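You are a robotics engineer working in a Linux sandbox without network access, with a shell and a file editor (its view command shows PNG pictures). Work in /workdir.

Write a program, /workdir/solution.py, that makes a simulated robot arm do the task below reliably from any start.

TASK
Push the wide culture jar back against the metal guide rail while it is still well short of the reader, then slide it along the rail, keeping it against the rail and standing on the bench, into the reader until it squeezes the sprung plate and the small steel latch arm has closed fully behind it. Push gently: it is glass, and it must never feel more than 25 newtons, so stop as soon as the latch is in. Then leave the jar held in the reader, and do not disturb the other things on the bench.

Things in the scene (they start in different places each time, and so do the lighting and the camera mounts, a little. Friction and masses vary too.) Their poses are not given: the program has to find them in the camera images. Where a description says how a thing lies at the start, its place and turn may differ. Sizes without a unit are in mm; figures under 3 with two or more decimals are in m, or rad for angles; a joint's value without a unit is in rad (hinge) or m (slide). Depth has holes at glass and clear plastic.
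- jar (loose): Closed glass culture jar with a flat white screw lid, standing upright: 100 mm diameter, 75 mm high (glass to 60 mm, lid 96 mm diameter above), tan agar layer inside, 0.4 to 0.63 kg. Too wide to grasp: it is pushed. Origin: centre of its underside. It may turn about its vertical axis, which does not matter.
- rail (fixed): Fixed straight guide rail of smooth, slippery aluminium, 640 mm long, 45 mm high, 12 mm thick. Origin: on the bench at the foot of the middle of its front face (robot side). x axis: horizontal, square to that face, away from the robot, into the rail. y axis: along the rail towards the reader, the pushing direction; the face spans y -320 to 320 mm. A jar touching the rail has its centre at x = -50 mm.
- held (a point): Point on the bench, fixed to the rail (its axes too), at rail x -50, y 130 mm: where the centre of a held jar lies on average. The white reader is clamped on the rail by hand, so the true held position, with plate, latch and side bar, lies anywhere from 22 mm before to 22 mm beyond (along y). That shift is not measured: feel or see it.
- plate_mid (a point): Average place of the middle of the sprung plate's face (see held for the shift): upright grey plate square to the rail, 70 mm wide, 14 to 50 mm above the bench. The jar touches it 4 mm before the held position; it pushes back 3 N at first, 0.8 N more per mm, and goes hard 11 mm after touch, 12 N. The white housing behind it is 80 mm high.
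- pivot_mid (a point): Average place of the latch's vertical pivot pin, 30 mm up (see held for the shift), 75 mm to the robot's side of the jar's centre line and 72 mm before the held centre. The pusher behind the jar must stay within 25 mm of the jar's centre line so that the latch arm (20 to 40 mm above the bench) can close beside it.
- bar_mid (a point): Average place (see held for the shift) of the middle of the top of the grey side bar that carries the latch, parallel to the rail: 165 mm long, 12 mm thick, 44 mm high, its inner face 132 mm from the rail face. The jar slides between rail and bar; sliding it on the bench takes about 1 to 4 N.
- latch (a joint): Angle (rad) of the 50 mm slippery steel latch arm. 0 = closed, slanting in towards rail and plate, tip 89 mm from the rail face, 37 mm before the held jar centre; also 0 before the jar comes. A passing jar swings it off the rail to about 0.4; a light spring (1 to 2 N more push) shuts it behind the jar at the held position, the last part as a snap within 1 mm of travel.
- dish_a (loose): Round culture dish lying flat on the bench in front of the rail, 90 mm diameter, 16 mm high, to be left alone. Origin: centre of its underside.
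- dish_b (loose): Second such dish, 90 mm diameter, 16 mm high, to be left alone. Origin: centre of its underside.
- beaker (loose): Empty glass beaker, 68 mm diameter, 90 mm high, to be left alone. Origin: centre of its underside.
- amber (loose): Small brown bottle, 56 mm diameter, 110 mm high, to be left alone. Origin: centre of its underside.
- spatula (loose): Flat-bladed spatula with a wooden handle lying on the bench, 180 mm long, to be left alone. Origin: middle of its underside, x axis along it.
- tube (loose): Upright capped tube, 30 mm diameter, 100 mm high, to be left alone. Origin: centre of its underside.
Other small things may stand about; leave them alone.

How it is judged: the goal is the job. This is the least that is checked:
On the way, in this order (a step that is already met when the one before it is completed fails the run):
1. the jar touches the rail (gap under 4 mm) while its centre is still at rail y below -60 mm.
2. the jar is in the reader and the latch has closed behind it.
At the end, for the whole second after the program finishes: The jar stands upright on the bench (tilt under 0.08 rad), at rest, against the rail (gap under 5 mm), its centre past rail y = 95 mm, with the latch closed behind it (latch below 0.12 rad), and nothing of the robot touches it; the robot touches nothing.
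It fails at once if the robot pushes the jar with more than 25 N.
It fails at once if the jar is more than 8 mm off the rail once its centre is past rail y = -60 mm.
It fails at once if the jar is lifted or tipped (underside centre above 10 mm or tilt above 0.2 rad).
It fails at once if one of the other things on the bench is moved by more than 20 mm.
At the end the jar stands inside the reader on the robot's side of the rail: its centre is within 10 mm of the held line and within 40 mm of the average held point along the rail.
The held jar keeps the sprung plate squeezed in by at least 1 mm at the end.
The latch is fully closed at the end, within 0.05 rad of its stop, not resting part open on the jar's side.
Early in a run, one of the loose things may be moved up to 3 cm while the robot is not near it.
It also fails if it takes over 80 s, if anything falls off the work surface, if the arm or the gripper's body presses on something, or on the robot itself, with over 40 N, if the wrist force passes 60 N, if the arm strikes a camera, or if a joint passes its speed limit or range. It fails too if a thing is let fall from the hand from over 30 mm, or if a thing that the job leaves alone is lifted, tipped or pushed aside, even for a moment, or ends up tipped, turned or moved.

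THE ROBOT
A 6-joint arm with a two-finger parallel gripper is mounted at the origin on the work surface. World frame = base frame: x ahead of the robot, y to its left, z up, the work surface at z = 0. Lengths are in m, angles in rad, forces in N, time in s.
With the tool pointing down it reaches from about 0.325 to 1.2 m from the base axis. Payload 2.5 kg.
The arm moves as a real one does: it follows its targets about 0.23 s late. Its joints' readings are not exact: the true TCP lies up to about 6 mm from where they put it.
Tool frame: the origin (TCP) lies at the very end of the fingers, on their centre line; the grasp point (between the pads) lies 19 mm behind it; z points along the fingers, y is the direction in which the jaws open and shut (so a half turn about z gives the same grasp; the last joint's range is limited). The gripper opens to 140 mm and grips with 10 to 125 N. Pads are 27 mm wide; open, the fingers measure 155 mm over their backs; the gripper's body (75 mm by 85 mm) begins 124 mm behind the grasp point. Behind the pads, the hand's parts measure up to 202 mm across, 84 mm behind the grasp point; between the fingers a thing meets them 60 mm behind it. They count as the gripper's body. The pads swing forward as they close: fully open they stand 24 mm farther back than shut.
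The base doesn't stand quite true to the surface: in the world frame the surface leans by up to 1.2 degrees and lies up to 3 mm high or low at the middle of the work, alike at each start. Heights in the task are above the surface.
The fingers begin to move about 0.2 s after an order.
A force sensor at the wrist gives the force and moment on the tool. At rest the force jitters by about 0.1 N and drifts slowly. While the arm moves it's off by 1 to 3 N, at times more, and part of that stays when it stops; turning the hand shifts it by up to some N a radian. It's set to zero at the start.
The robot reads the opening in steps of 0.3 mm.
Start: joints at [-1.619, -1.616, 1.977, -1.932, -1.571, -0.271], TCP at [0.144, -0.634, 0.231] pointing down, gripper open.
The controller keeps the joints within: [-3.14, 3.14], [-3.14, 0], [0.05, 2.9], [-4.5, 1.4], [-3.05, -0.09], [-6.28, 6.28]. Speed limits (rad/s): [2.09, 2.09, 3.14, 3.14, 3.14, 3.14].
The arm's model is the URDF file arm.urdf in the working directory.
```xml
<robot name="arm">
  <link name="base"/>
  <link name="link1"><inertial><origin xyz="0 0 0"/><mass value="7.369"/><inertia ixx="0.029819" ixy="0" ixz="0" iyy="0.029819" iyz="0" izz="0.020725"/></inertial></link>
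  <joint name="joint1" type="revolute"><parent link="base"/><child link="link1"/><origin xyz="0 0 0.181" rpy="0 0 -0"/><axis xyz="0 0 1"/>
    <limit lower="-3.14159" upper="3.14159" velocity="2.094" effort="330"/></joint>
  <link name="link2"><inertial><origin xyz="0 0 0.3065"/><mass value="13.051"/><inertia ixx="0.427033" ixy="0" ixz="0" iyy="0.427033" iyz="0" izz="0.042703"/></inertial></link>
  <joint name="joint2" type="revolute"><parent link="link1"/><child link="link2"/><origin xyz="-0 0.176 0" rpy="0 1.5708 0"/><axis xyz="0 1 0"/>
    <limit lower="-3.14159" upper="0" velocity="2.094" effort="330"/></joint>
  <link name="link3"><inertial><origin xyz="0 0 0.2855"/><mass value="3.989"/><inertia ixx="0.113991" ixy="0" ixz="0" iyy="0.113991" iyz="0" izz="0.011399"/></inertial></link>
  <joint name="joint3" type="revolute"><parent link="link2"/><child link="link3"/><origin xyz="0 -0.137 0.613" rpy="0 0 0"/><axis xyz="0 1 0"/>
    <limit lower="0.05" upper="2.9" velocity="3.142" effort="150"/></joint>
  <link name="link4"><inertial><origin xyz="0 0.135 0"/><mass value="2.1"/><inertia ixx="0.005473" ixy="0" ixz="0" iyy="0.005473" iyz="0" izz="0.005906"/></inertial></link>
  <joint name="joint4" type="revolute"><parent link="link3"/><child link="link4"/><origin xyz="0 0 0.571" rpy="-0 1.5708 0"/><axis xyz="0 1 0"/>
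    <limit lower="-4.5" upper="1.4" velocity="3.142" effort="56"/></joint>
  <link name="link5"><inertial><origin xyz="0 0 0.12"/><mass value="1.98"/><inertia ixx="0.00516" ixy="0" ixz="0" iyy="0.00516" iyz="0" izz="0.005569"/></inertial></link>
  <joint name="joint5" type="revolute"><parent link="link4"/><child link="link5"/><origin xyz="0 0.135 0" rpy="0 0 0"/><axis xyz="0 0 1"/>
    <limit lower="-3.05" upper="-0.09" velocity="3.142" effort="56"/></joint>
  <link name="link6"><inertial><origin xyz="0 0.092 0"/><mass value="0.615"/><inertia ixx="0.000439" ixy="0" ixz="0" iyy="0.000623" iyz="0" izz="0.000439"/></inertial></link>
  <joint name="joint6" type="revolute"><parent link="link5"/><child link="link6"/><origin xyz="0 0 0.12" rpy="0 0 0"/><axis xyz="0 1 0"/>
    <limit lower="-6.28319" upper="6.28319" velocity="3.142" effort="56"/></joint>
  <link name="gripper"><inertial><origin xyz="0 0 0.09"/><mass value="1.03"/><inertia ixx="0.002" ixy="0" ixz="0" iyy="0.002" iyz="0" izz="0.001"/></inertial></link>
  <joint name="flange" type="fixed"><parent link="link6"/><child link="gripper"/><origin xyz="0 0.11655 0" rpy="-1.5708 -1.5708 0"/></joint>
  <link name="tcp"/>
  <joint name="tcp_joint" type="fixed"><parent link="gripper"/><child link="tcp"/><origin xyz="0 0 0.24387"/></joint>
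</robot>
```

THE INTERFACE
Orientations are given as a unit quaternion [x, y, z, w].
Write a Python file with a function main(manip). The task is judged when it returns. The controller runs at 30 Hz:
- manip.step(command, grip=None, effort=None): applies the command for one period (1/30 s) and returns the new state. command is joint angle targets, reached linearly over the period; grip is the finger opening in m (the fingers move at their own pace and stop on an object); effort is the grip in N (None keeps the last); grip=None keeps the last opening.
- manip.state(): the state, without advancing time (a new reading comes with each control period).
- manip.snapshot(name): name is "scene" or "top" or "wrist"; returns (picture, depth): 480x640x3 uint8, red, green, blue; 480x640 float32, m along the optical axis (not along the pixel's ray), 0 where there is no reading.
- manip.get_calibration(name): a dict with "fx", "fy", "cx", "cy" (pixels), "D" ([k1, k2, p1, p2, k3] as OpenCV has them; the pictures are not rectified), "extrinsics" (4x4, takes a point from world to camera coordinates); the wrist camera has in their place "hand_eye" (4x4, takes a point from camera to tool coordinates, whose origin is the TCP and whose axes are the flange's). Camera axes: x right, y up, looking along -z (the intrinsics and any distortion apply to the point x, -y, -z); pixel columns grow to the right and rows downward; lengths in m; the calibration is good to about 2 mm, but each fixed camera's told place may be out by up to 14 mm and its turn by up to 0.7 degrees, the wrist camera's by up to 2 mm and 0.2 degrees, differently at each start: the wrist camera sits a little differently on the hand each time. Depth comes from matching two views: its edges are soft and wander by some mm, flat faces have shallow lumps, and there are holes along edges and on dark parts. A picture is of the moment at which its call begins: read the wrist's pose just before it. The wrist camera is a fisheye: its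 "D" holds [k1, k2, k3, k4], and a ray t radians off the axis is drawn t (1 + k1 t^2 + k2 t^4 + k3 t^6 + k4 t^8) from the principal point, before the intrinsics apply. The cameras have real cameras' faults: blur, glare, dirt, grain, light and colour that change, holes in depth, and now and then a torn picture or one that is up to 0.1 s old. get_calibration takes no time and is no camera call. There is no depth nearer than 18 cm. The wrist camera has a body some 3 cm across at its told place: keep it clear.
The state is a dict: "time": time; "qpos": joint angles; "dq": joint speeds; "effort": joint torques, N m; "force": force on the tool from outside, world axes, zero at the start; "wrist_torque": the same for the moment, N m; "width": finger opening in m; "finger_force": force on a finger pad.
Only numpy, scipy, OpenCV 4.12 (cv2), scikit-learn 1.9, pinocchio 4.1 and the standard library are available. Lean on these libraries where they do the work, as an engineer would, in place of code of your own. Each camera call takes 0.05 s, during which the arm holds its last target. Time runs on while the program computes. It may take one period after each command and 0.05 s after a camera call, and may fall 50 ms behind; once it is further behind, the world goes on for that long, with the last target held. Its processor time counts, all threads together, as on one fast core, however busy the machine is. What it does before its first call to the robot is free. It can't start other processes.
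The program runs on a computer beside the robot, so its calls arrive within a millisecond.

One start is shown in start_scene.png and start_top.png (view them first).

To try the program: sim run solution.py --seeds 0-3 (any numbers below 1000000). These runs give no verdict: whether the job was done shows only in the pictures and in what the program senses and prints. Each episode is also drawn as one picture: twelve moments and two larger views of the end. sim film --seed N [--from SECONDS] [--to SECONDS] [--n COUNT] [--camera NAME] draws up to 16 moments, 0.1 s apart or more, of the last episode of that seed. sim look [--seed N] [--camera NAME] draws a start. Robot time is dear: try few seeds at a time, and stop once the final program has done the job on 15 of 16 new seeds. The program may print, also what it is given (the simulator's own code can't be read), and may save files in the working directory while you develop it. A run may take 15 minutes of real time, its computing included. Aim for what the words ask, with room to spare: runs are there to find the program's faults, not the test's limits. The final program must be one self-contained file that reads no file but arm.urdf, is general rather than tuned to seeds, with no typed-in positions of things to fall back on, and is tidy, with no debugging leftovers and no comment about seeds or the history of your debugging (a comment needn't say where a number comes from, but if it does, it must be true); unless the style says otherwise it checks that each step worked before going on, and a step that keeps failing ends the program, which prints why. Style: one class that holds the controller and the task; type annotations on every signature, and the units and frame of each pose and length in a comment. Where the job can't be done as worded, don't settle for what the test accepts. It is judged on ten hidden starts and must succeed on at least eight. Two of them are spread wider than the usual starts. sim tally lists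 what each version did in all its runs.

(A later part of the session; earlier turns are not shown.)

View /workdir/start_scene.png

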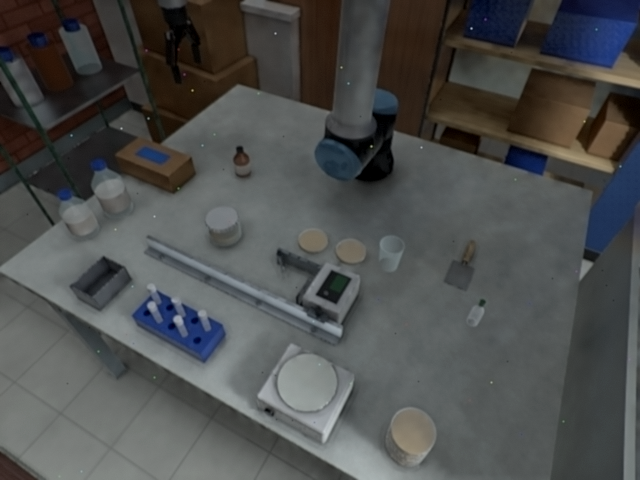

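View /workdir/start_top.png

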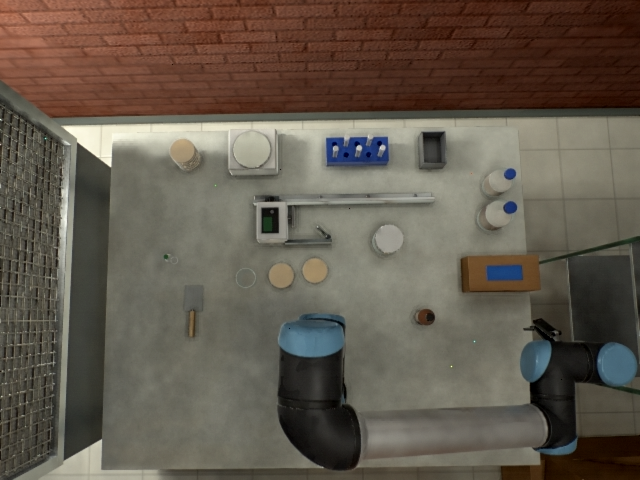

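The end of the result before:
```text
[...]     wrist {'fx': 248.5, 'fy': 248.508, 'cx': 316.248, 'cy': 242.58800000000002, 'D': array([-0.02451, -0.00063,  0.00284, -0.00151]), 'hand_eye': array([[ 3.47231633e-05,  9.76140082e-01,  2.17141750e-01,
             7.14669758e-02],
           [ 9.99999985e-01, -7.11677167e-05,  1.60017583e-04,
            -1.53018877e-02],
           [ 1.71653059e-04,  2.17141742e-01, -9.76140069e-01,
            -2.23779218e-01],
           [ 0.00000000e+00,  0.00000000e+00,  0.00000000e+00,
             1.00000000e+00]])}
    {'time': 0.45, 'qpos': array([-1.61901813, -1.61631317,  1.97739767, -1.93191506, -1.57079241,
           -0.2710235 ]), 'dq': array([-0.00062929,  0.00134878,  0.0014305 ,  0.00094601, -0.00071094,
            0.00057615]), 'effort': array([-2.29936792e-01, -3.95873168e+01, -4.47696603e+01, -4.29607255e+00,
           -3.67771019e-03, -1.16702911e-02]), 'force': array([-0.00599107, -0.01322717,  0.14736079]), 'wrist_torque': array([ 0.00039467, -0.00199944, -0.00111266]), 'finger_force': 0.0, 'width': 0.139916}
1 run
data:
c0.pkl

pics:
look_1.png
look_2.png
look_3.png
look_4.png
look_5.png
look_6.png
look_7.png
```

```bash
cd /workdir; cat > v0.py <<'E'
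import numpy as np,cv2,pickle
d=pickle.load(open('data/c0.pkl','rb'))
def cloud(cal,dep):
    K=np.array([[cal['fx'],0,cal['cx']],[0,cal['fy'],cal['cy']],[0,0,1]])
    uv=np.stack(np.meshgrid(np.arange(640.),np.arange(480.)),-1).reshape(-1,1,2)
    n=cv2.undistortPoints(uv,K,cal['D']).reshape(480,640,2)
    p=np.stack([n[...,0]*dep,-n[...,1]*dep,-dep],-1)
    T=np.linalg.inv(cal['extrinsics'])
    return p@T[:3,:3].T+T[:3,3]
out=[]
for n in('top','scene'):
    cal,s=d[n]; print(np.linalg.inv(cal['extrinsics'])[:3,3])
    P=cloud(cal,s[0][1]); z=P[...,2]
    c=cv2.applyColorMap(np.clip((z+.02)/.13*255,0,255).astype(np.uint8),cv2.COLORMAP_TURBO); c[s[0][1]==0]=0
    out.append(np.hstack([s[0][0][...,::-1],c]))
    if n=='top':
        for u,v in[(326,220),(200,192),(368,186),(210,215),(435,298),(257,264),(300,230)]: print(u,v,P[v,u])
cv2.imwrite('m.png',cv2.resize(np.vstack(out),None,fx=1.5,fy=1.5))
E
python3 v0.py
```

View /workdir/m.png

```text
[0.24660552 0.02154074 1.65898261]
326 220 [0.24660552 0.02154074 1.65898261]
200 192 [0.68094611 0.41082217 0.01142452]
368 186 [ 0.70620293 -0.18811672  0.02896919]
210 215 [0.24660552 0.02154074 1.65898261]
435 298 [0.24660552 0.02154074 1.65898261]
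257 264 [0.24660552 0.02154074 1.65898261]
300 230 [ 0.55034116  0.05077756 -0.00199186]
[1.16879505 0.40061307 0.98525858]
```

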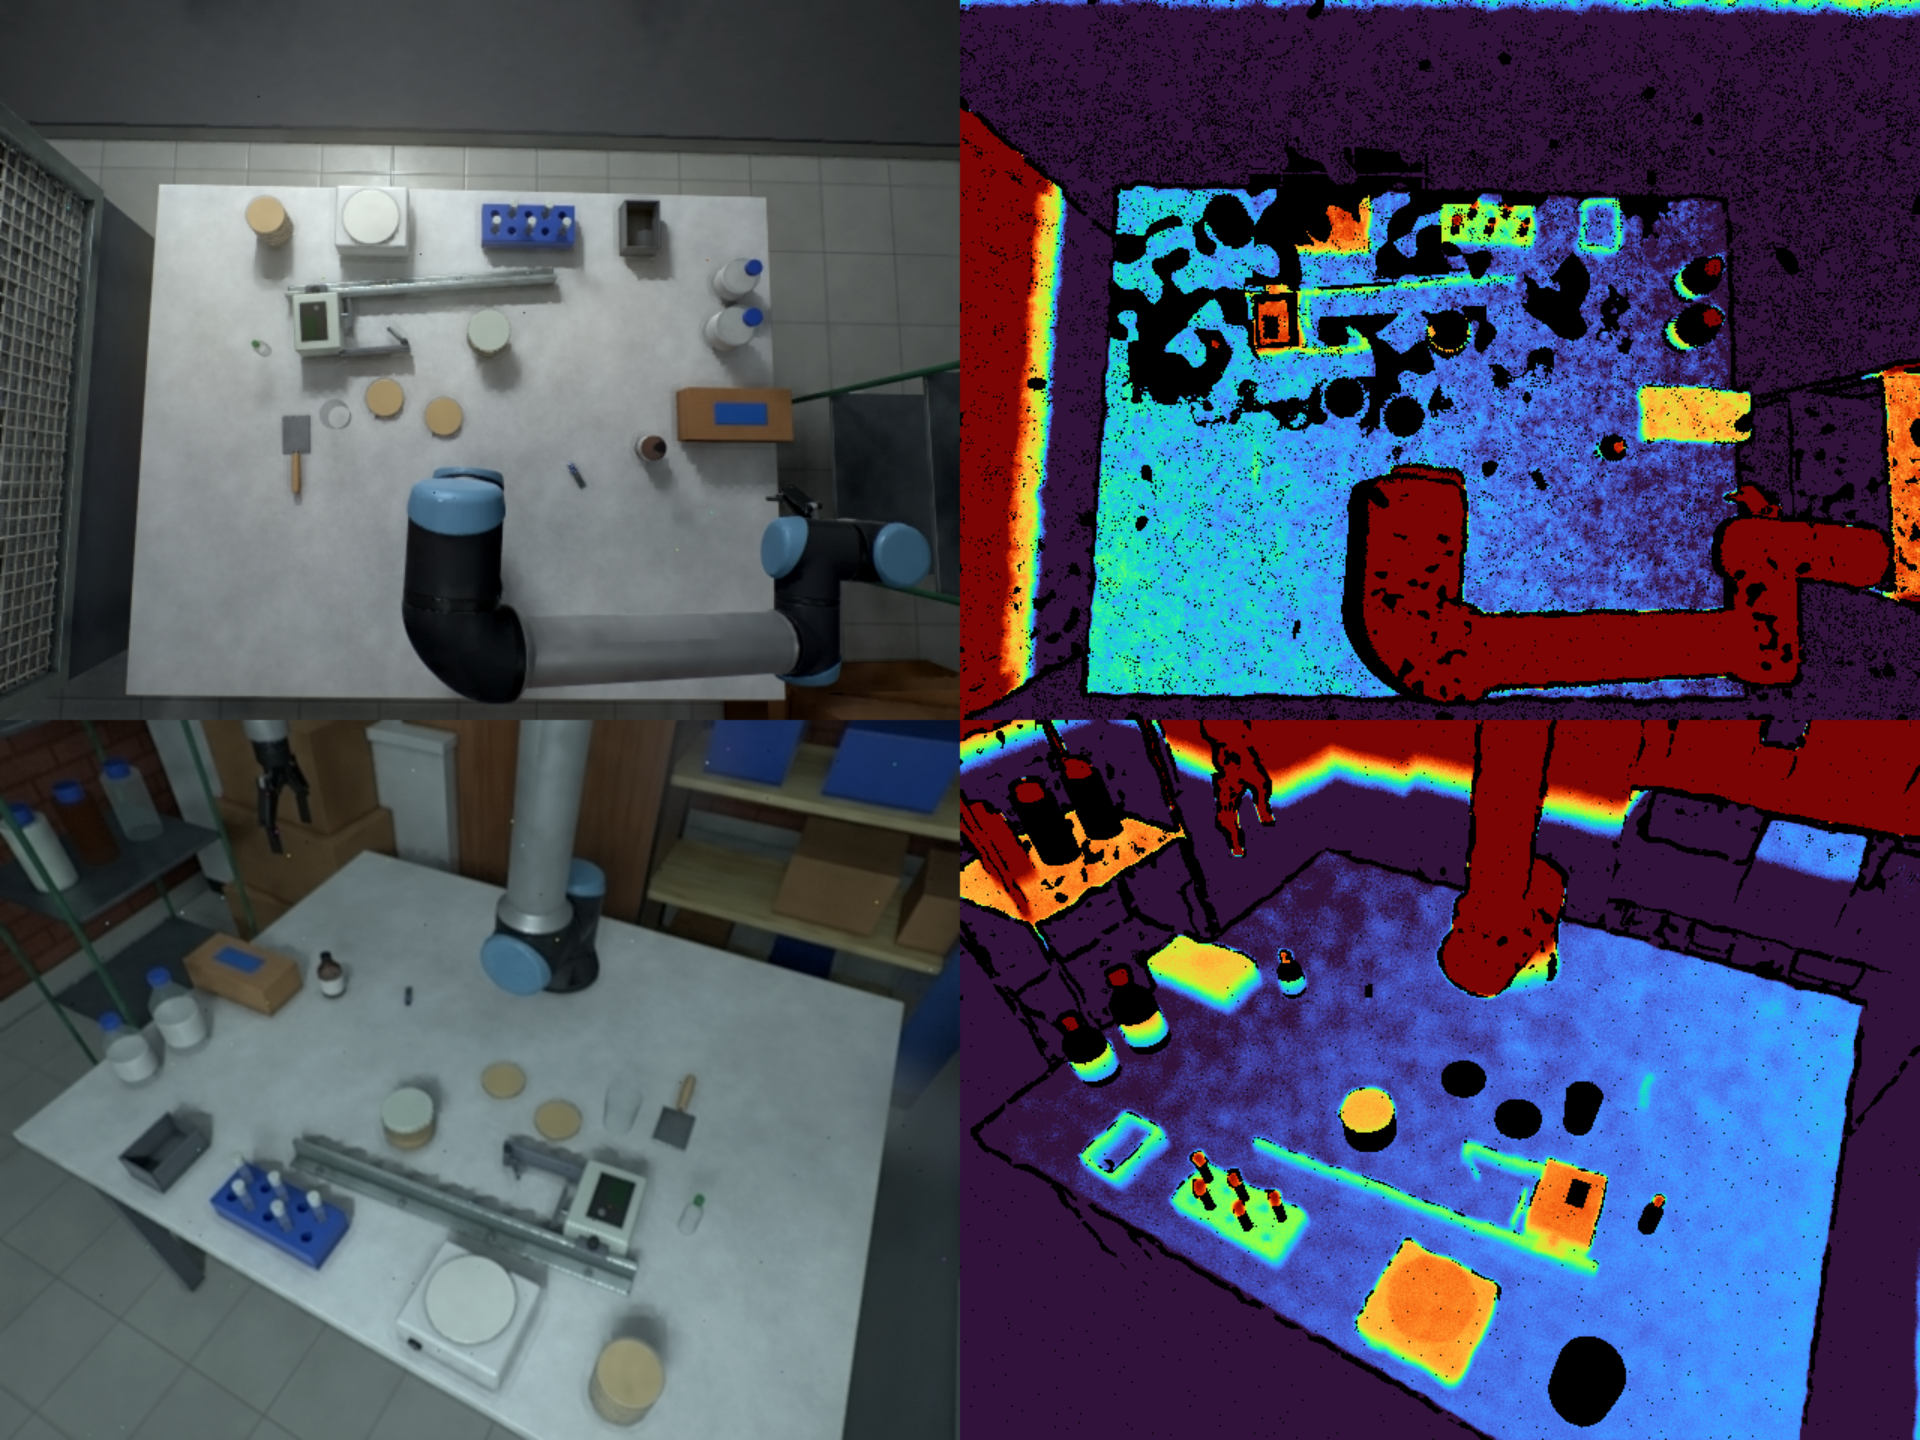

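```bash
cd /workdir; cat > cap1.py <<'E'
import numpy as np, pickle, time, os, pinocchio as pin
m=pin.buildModelFromUrdf('arm.urdf'); D=m.createData(); F=m.getFrameId('tcp')
def fk(q):
    pin.framesForwardKinematics(m,D,q); return D.oMf[F].copy()
def ik(T,q):
    q=q.copy()
    for _ in range(30):
        e=pin.log6(fk(q).actInv(T)).vector
        if np.linalg.norm(e)<1e-7:break
        q+=np.linalg.solve(pin.computeFrameJacobian(m,D,q,F,pin.LOCAL),e)
    return q
def pose(p,yaw):
    c,s=np.cos(yaw),np.sin(yaw)
    return pin.SE3(np.array([[c,s,0],[s,-c,0],[0,0,-1.]]),np.array(p,float))
def main(manip):
    d={'fixed':{},'views':[],'log':[]}
    for n in ('top','scene'):
        d['fixed'][n]=(manip.get_calibration(n),[manip.snapshot(n) for _ in range(3)])
    d['wc']=manip.get_calibration('wrist')
    q=manip.state()['qpos'].copy(); T=fk(q); cur=[T.translation.copy(),np.arctan2(T.rotation[1,0],T.rotation[0,0])]
    def go(p,yaw,dur,grip=None):
        nonlocal q
        p=np.array(p);n=int(dur*30)
        for i in range(1,n+16):
            s=min(i/n,1); s=s*s*(3-2*s)
            q=ik(pose(cur[0]+(p-cur[0])*s,cur[1]+(yaw-cur[1])*s),q)
            st=manip.step(q,grip); d['log'].append(np.r_[st['time'],fk(st['qpos']).translation,st['force'],fk(q).translation])
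        cur[:]=[p,yaw]
    def look():
        st=manip.state(); d['views'].append((fk(st['qpos']).homogeneous,[manip.snapshot('wrist') for _ in range(2)]))
    print(cur)
    go(cur[0]+[0,0,.07],cur[1],.8)
    go([.5,-.12,.28],0,3,0); look()
    go([.5,-.12,.14],0,1.2); look()
    go([.52,.15,.14],0,1.5); look()
    go([.58,.1,.14],np.pi/2,2); look()
    go([.58,-.1,.14],np.pi/2,4); look()
    go([.58,-.08,.14],np.pi/2,4)
    print(q)
    k=len([f for f in os.listdir('data') if f.startswith('w')])
    pickle.dump(d,open(f'data/w{k}_{int(time.time()*1000)%100000}.pkl','wb'))
E
sim run cap1.py --seeds 1-4; ls data
```

```text
seed 1: ran (22.1 s)
  peaks (forces smoothed over 0.04 s; joint_speed as a share of its limit): {'wrist_N': 0.86, 'joint_speed': 0.39}
  printed:
    [array([ 0.14360937, -0.63394372,  0.23117791]), np.float64(-1.348030218333108)]
    [-0.43881035 -1.65577516  2.19127751 -2.1063027  -1.57079789 -2.009603  ]
seed 2: ran (22.1 s)
  peaks (forces smoothed over 0.04 s; joint_speed as a share of its limit): {'wrist_N': 0.86, 'joint_speed': 0.39}
  printed:
    [array([ 0.14358332, -0.63394911,  0.23119633]), np.float64(-1.348047559430956)]
    [-0.43881035 -1.65577516  2.19127751 -2.1063027  -1.57079789 -2.009603  ]
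seed 3: ran (22.1 s)
  peaks (forces smoothed over 0.04 s; joint_speed as a share of its limit): {'wrist_N': 0.86, 'joint_speed': 0.38}
  printed:
    [array([ 0.14361869, -0.63394164,  0.23120281]), np.float64(-1.3479712546361249)]
    [-0.43881035 -1.65577516  2.19127751 -2.1063027  -1.57079789 -2.009603  ]
seed 4: ran (22.1 s)
  peaks (forces smoothed over 0.04 s; joint_speed as a share of its limit): {'wrist_N': 0.86, 'joint_speed': 0.38}
  printed:
    [array([ 0.14361024, -0.63393806,  0.23119624]), np.float64(-1.3480026040314448)]
    [-0.43881035 -1.65577516  2.19127751 -2.1063027  -1.57079789 -2.009603  ]
seed 1 drawn, picture: /workdir/pics/film_5_1.png
seed 2 drawn, picture: /workdir/pics/film_5_2.png
seed 3 drawn, picture: /workdir/pics/film_5_3.png
seed 4 drawn, picture: /workdir/pics/film_5_4.png
4 run
c0.pkl
w0_16292.pkl
w1_18540.pkl
w2_19481.pkl
w3_20007.pkl
```

```bash
cd /workdir; cat > dev.py <<'E'
import numpy as np,cv2,pickle,glob
UV=np.stack(np.meshgrid(np.arange(640.),np.arange(480.)),-1).reshape(-1,1,2)
def cloud(cal,dep,T=None):
    K=np.array([[cal['fx'],0,cal['cx']],[0,cal['fy'],cal['cy']],[0,0,1]])
    if T is None:
        n=cv2.undistortPoints(UV,K,cal['D']).reshape(480,640,2);T=np.linalg.inv(cal['extrinsics'])
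    else:
        n=cv2.fisheye.undistortPoints(UV,K,cal['D']).reshape(480,640,2);T=T@cal['hand_eye']
    p=np.stack([n[...,0]*dep,-n[...,1]*dep,-dep],-1)
    return p@T[:3,:3].T+T[:3,3]
def col(z,bad):
    c=cv2.applyColorMap(np.clip((z+.02)/.13*255,0,255).astype(np.uint8),cv2.COLORMAP_TURBO); c[bad]=0; return c
def plot(series,W=1400,H=300):
    im=np.full((H,W,3),255,np.uint8)
    xs=np.concatenate([s[0] for s in series]);ys=np.concatenate([s[1] for s in series])
    x0,x1,y0,y1=xs.min(),xs.max(),ys.min(),ys.max()
    X=lambda x:40+(x-x0)/(x1-x0)*(W-50);Y=lambda y:H-20-(y-y0)/(y1-y0)*(H-30)
    def ticks(a,b):
        st=10**np.floor(np.log10((b-a)/5)); st*=min([k for k in(1,2,5,10) if (b-a)/(st*k)<16]); return np.arange(np.ceil(a/st)*st,b,st)
    for t in ticks(x0,x1): cv2.line(im,(int(X(t)),0),(int(X(t)),H-20),(220,)*3);cv2.putText(im,f'{t:.4g}',(int(X(t))-8,H-5),0,.4,(0,0,0))
    for t in ticks(y0,y1): cv2.line(im,(40,int(Y(t))),(W,int(Y(t))),(220,)*3);cv2.putText(im,f'{round(t,6):.4g}',(0,int(Y(t))+4),0,.4,(0,0,0))
    for (x,y),c in zip(series,[(0,0,255),(0,160,0),(255,0,0),(0,0,0),(200,0,200),(0,150,200)]*5):
        cv2.polylines(im,[np.c_[X(x),Y(y)].astype(np.int32)],False,c,1,cv2.LINE_AA)
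    return im
E
cat > v1.py <<'E'
from dev import *
fs=sorted(glob.glob('data/w*.pkl'))
for k in (0,2):
    d=pickle.load(open(fs[k],'rb'));rows=[]
    for T,s in d['views'][:4]:
        P=cloud(d['wc'],s[0][1],T)
        rows.append(np.vstack([s[0][0][...,::-1],col(P[...,2],s[0][1]==0)]))
    cv2.imwrite(f'm{k}.png',np.hstack(rows))
ims=[]
for f in fs:
    L=np.array(pickle.load(open(f,'rb'))['log']); ims.append(plot([(L[:,0],L[:,4+i]) for i in range(3)]))
cv2.imwrite('m.png',np.vstack(ims))
E
python3 v1.py
```

View /workdir/m0.png

View /workdir/m2.png

View /workdir/m.png

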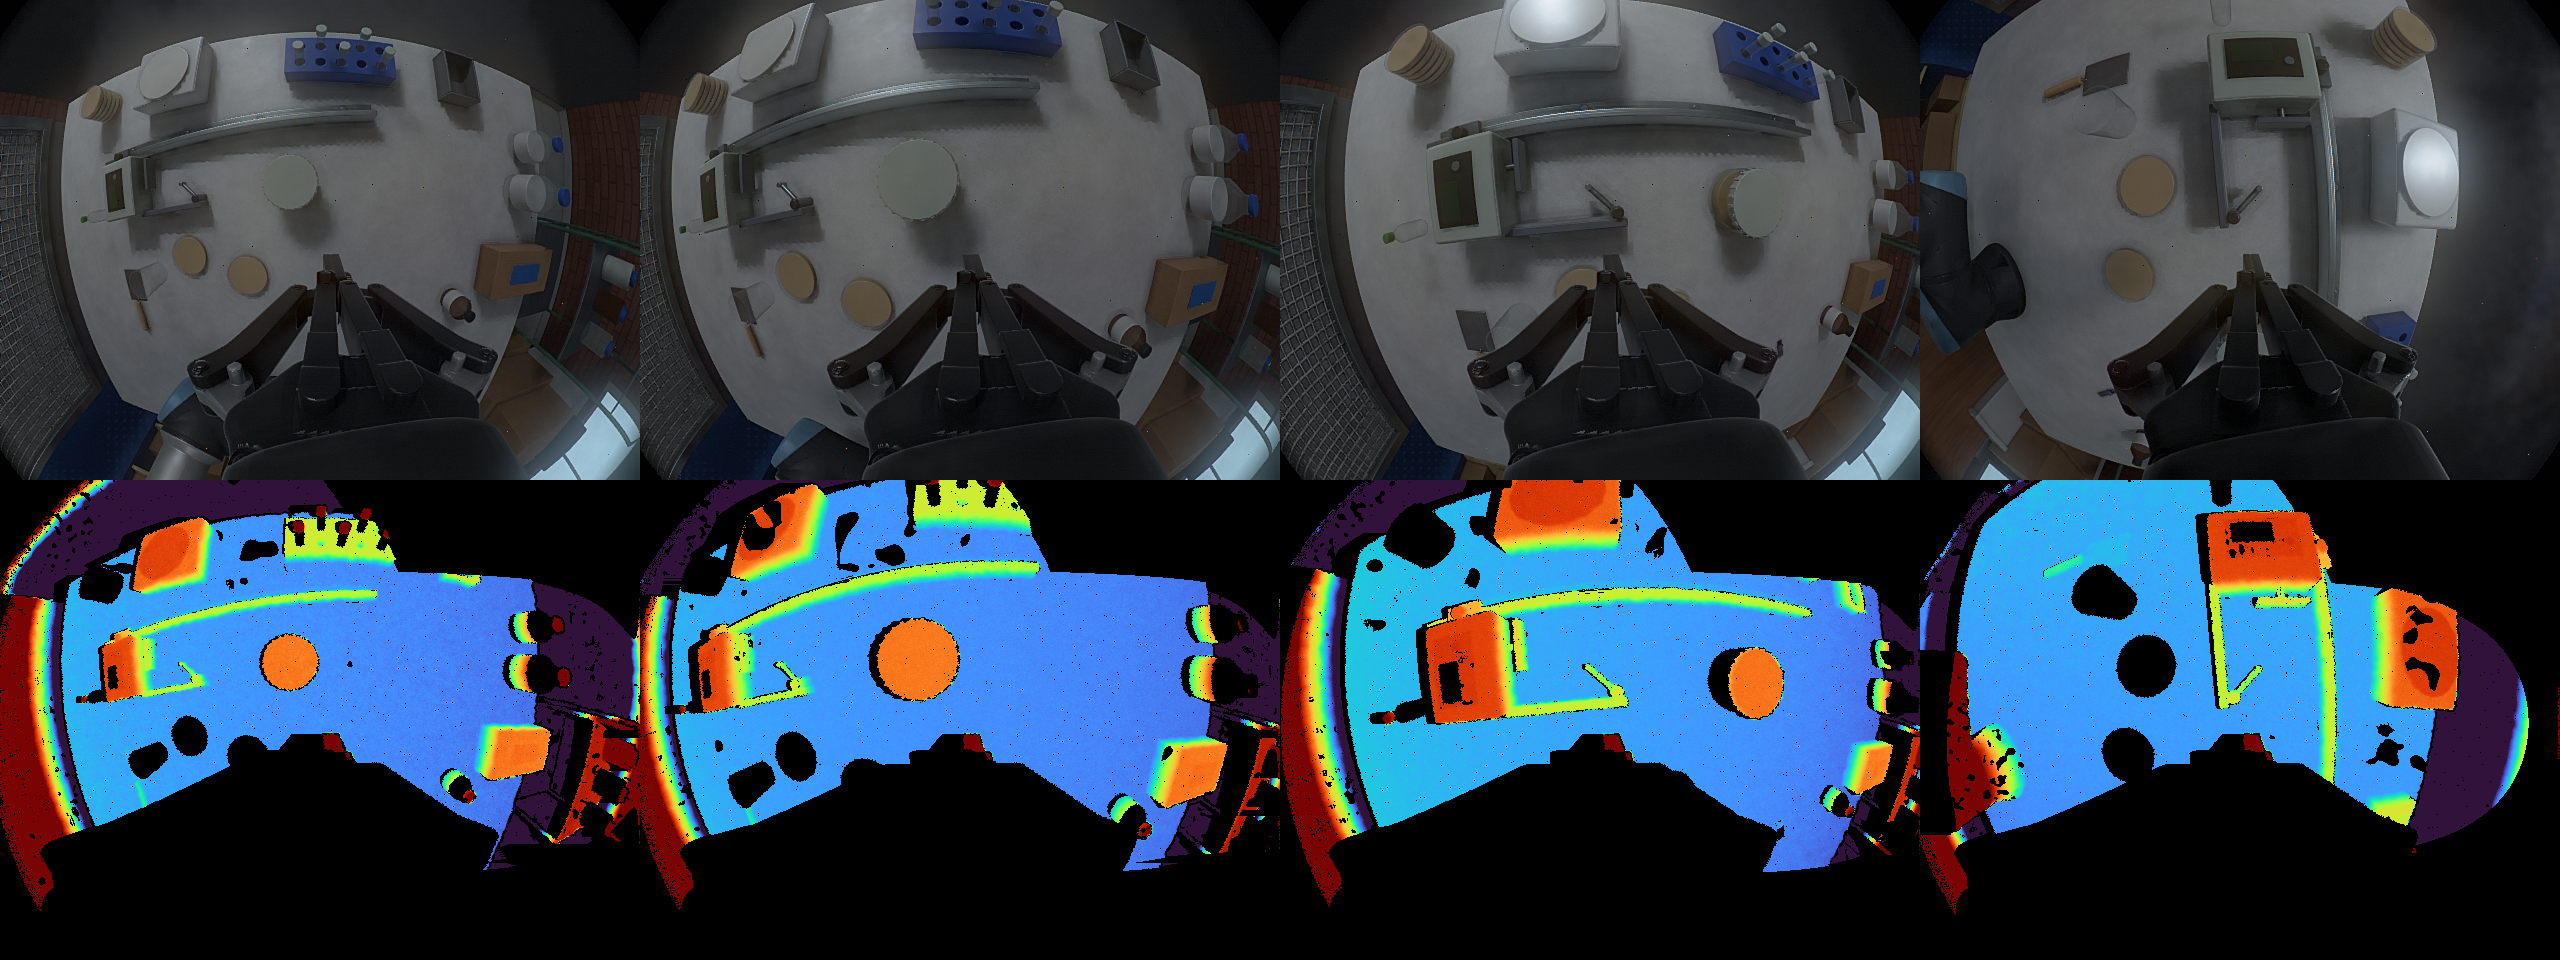

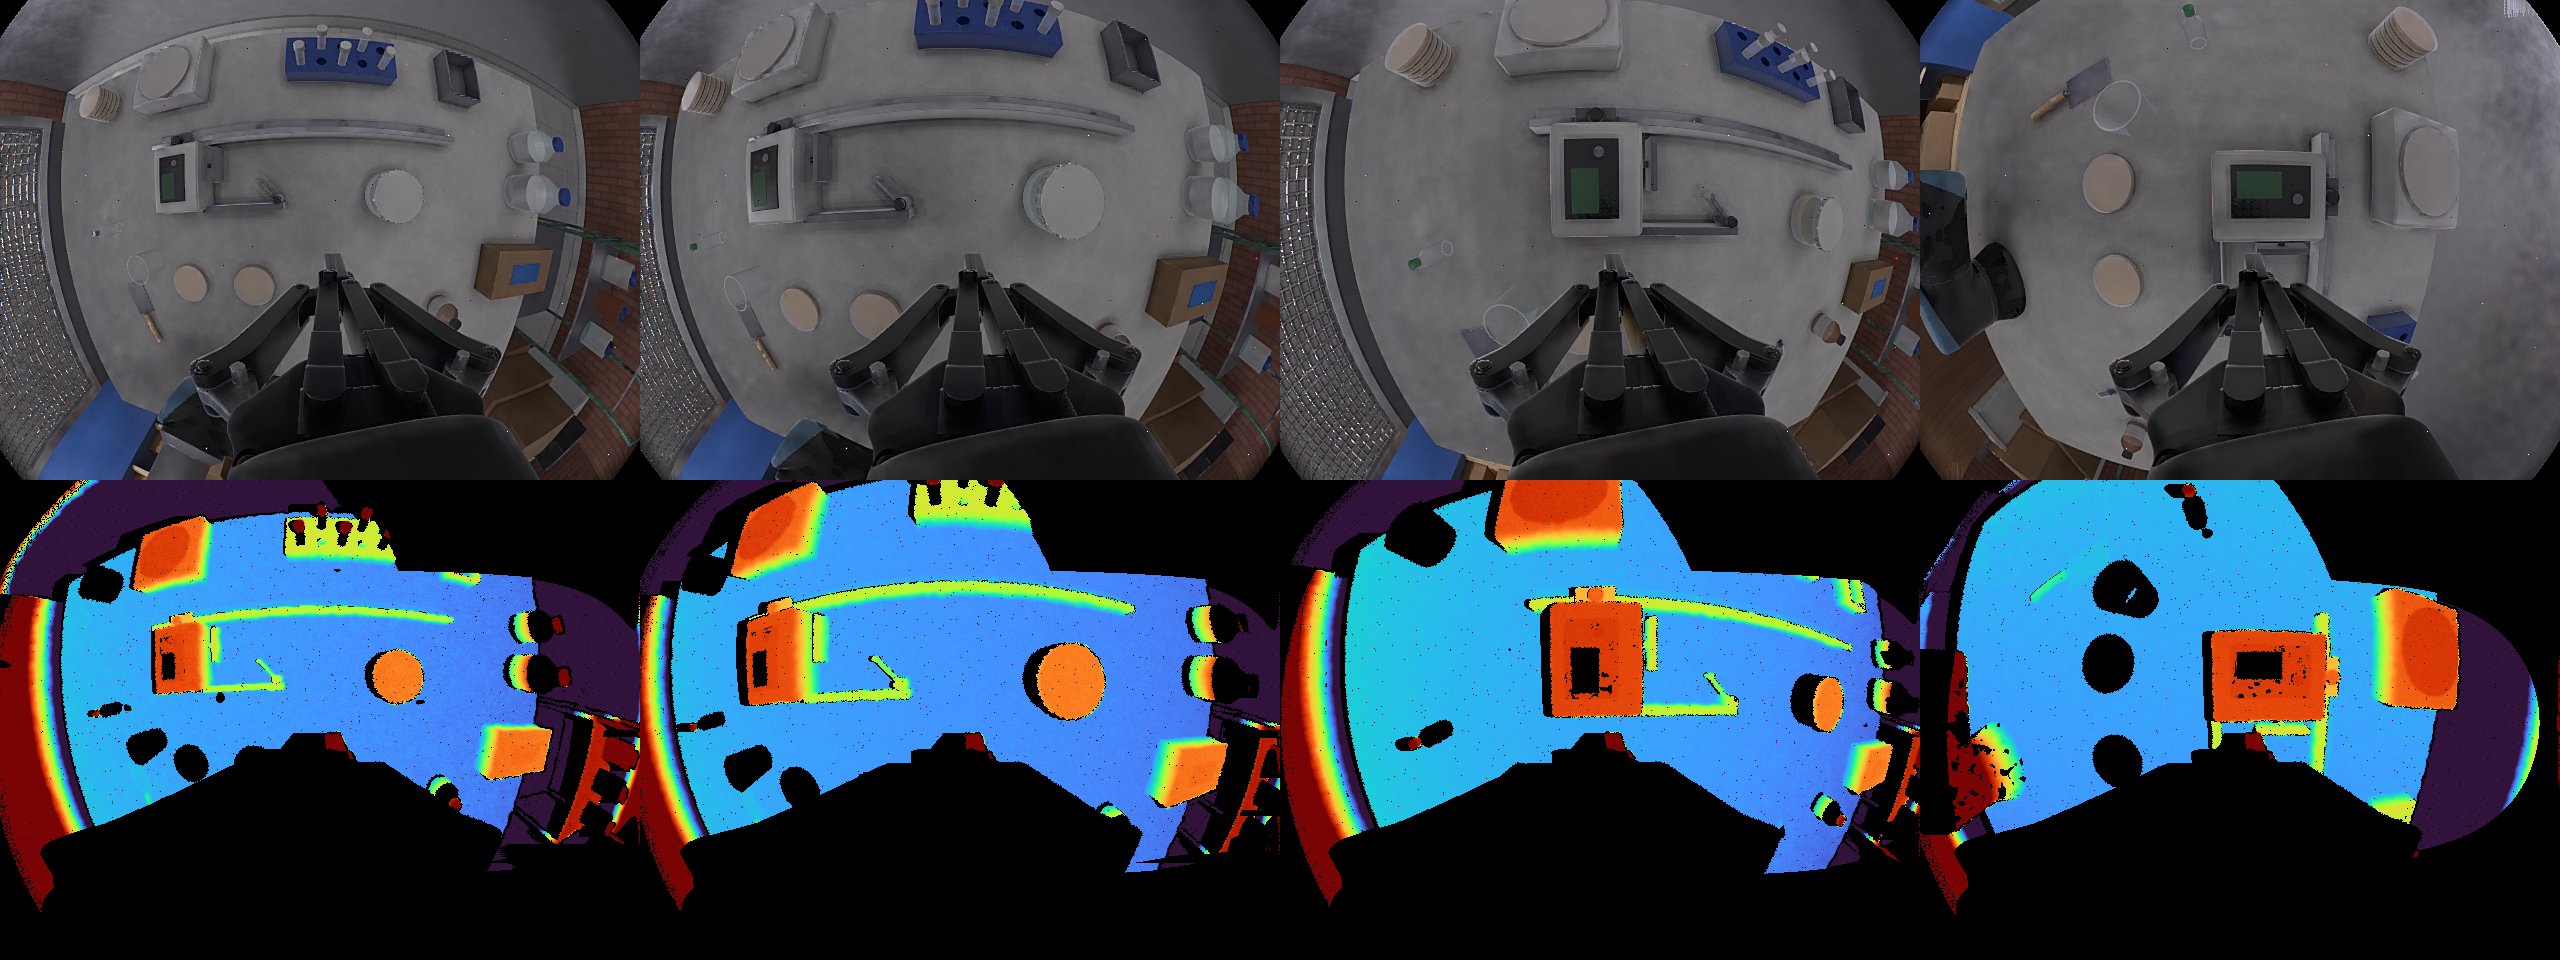

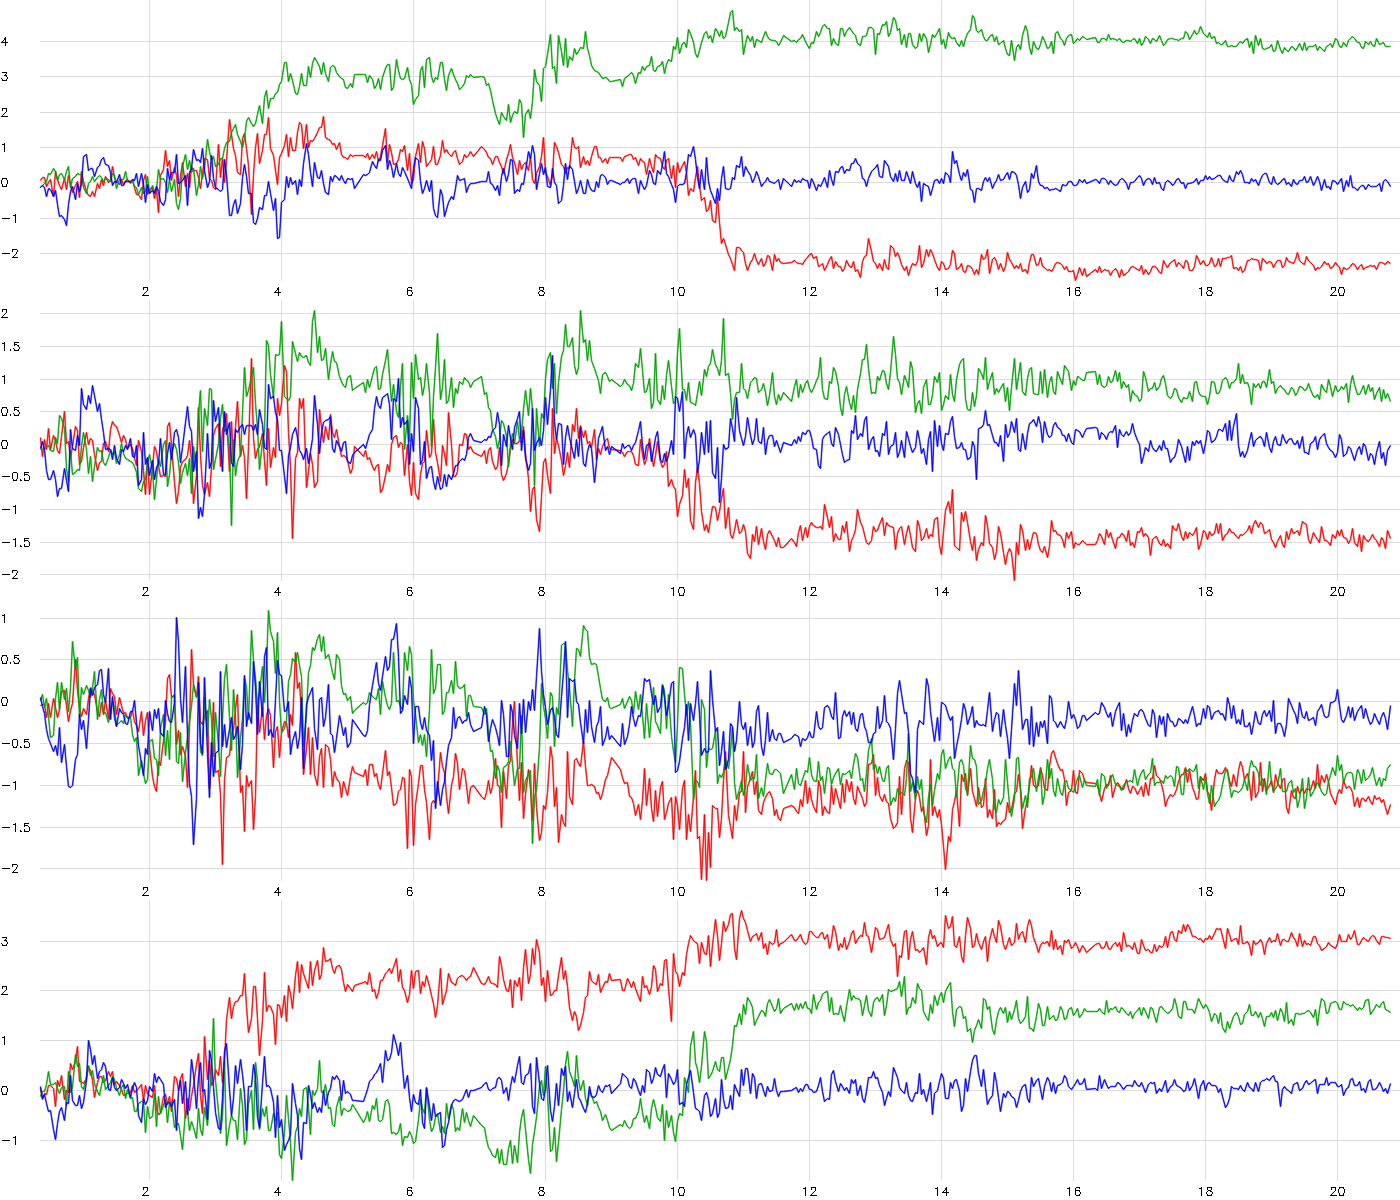

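```bash
cd /workdir; cat > v2.py <<'E'
from dev import *
fs=sorted(glob.glob('data/w*.pkl'))
def plane(P):
    s=P[(abs(P[:,2])<.03)&(np.hypot(P[:,0]-.55,P[:,1])<.4)][::5]; A=np.c_[s[:,:2],np.ones(len(s))]; k=np.ones(len(s),bool)
    for t in(.012,.006,.004,.003):
        c=np.linalg.lstsq(A[k],s[k,2],rcond=None)[0]; k=abs(A@c-s[:,2])<t
    return c
rows=[]
for f in fs:
    d=pickle.load(open(f,'rb')); row=[]
    for vi,(T,s) in enumerate(d['views']):
        P=cloud(d['wc'],s[0][1],T)[s[0][1]>0]; c=plane(P); P[:,2]-=P[:,:2]@c[:2]+c[2]
        Q=P[(P[:,2]>.036)&(P[:,2]<.052)&(P[:,0]>.55)&(P[:,0]<.8)&(abs(P[:,1])<.2)]
        best=max(((np.histogram(Q[:,0]-a*Q[:,1],np.arange(.55,.8,.012)+o)[0],a,o) for a in np.arange(-.2,.2,.01) for o in(0,.004,.008)),key=lambda t:t[0].max())
        a=best[1];b=.55+best[2]+.012*(best[0].argmax()+.5)
        for _ in range(4):
            k=abs(Q[:,0]-a*Q[:,1]-b)<.012; a,b=np.polyfit(Q[k,1],Q[k,0],1)
        L=P[(abs(P[:,2]-.075)<.006)&(P[:,1]<0)&(P[:,1]>-.35)&(P[:,0]>.42)&(P[:,0]<.66)]
        print(f[5:7],vi,'plane',np.round([c[0]*57.3,c[1]*57.3,1e3*(c[2]+.55*c[0])],2),'rail',round(a*57.3,2),round(b*1e3,1),'lid',np.round(np.mean(L,0)*1e3,1) if len(L) else 0)
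        if vi in(1,2,4):
            x=(P[:,0]-a*P[:,1]-b)/np.hypot(1,a); y=(P[:,1]+a*P[:,0])/np.hypot(1,a)
            im=np.zeros((450,850,3),np.uint8); u=((.35-y)*1400).astype(int); v=((.05-x)*1400).astype(int); k=(u>=0)&(u<849)&(v>=0)&(v<449); o=np.argsort(P[k,2])
            cc=col(P[k,2][o][:,None],np.zeros((k.sum(),1),bool))[:,0]
            im[v[k][o],u[k][o]]=cc; row.append(im)
    rows.append(np.hstack(row))
cv2.imwrite('m.png',np.vstack(rows[:3]))
E
python3 v2.py
```

View /workdir/m.png

```text
w0 0 plane [0.01 0.54 4.88] rail -4.85 702.8 lid [583.  -58.8  74.6]
w0 1 plane [0.01 0.53 4.82] rail -4.9 702.1 lid [582.9 -59.3  74.7]
w0 2 plane [0.16 0.77 5.82] rail -5.1 702.5 lid [583.  -51.3  74.5]
w0 3 plane [0.16 0.6  6.03] rail -5.02 701.9 lid 0
w0 4 plane [0.06 0.43 4.91] rail -5.09 701.4 lid [582.  -60.4  74.7]
w1 0 plane [0.03 0.4  2.26] rail 5.03 577.7 lid [ 459.1 -194.8   74.8]
w1 1 plane [0.02 0.42 2.81] rail 5.08 577.1 lid [ 470.1 -198.6   74.6]
w1 2 plane [0.16 0.64 4.4 ] rail 5.14 576.1 lid [ 457.9 -187.3   74.5]
w1 3 plane [0.27 0.67 3.87] rail 5.03 578.3 lid 0
w1 4 plane [0.19 0.53 3.03] rail 5.08 579.1 lid [ 443.1 -160.5   74.4]
w2 0 plane [0.   0.58 6.11] rail -0.77 681.3 lid [ 560.5 -249.    74.6]
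w2 1 plane [0.01 0.57 5.86] rail -0.68 680.6 lid [ 560.9 -247.9   74.7]
w2 2 plane [0.15 0.8  6.71] rail -0.37 680.8 lid [ 561.3 -242.1   74.4]
w2 3 plane [0.09 0.58 6.97] rail 1.53 678.2 lid 0
w2 4 plane [0.02 0.43 5.91] rail -0.5 681.1 lid [ 609.1 -130.4   69. ]
w3 0 plane [-0.02  0.53  2.23] rail 5.02 602.4 lid [482.  -92.2  74.7]
w3 1 plane [-0.03  0.53  2.46] rail 5.04 602.0 lid [493.1 -81.1  74.4]
w3 2 plane [0.11 0.77 3.52] rail 4.96 602.1 lid [468.1 -87.6  74.5]
w3 3 plane [0.16 0.61 3.53] rail 4.83 602.0 lid 0
w3 4 plane [0.08 0.44 2.5 ] rail 5.05 601.7 lid [468.  -93.5  74.7]
```

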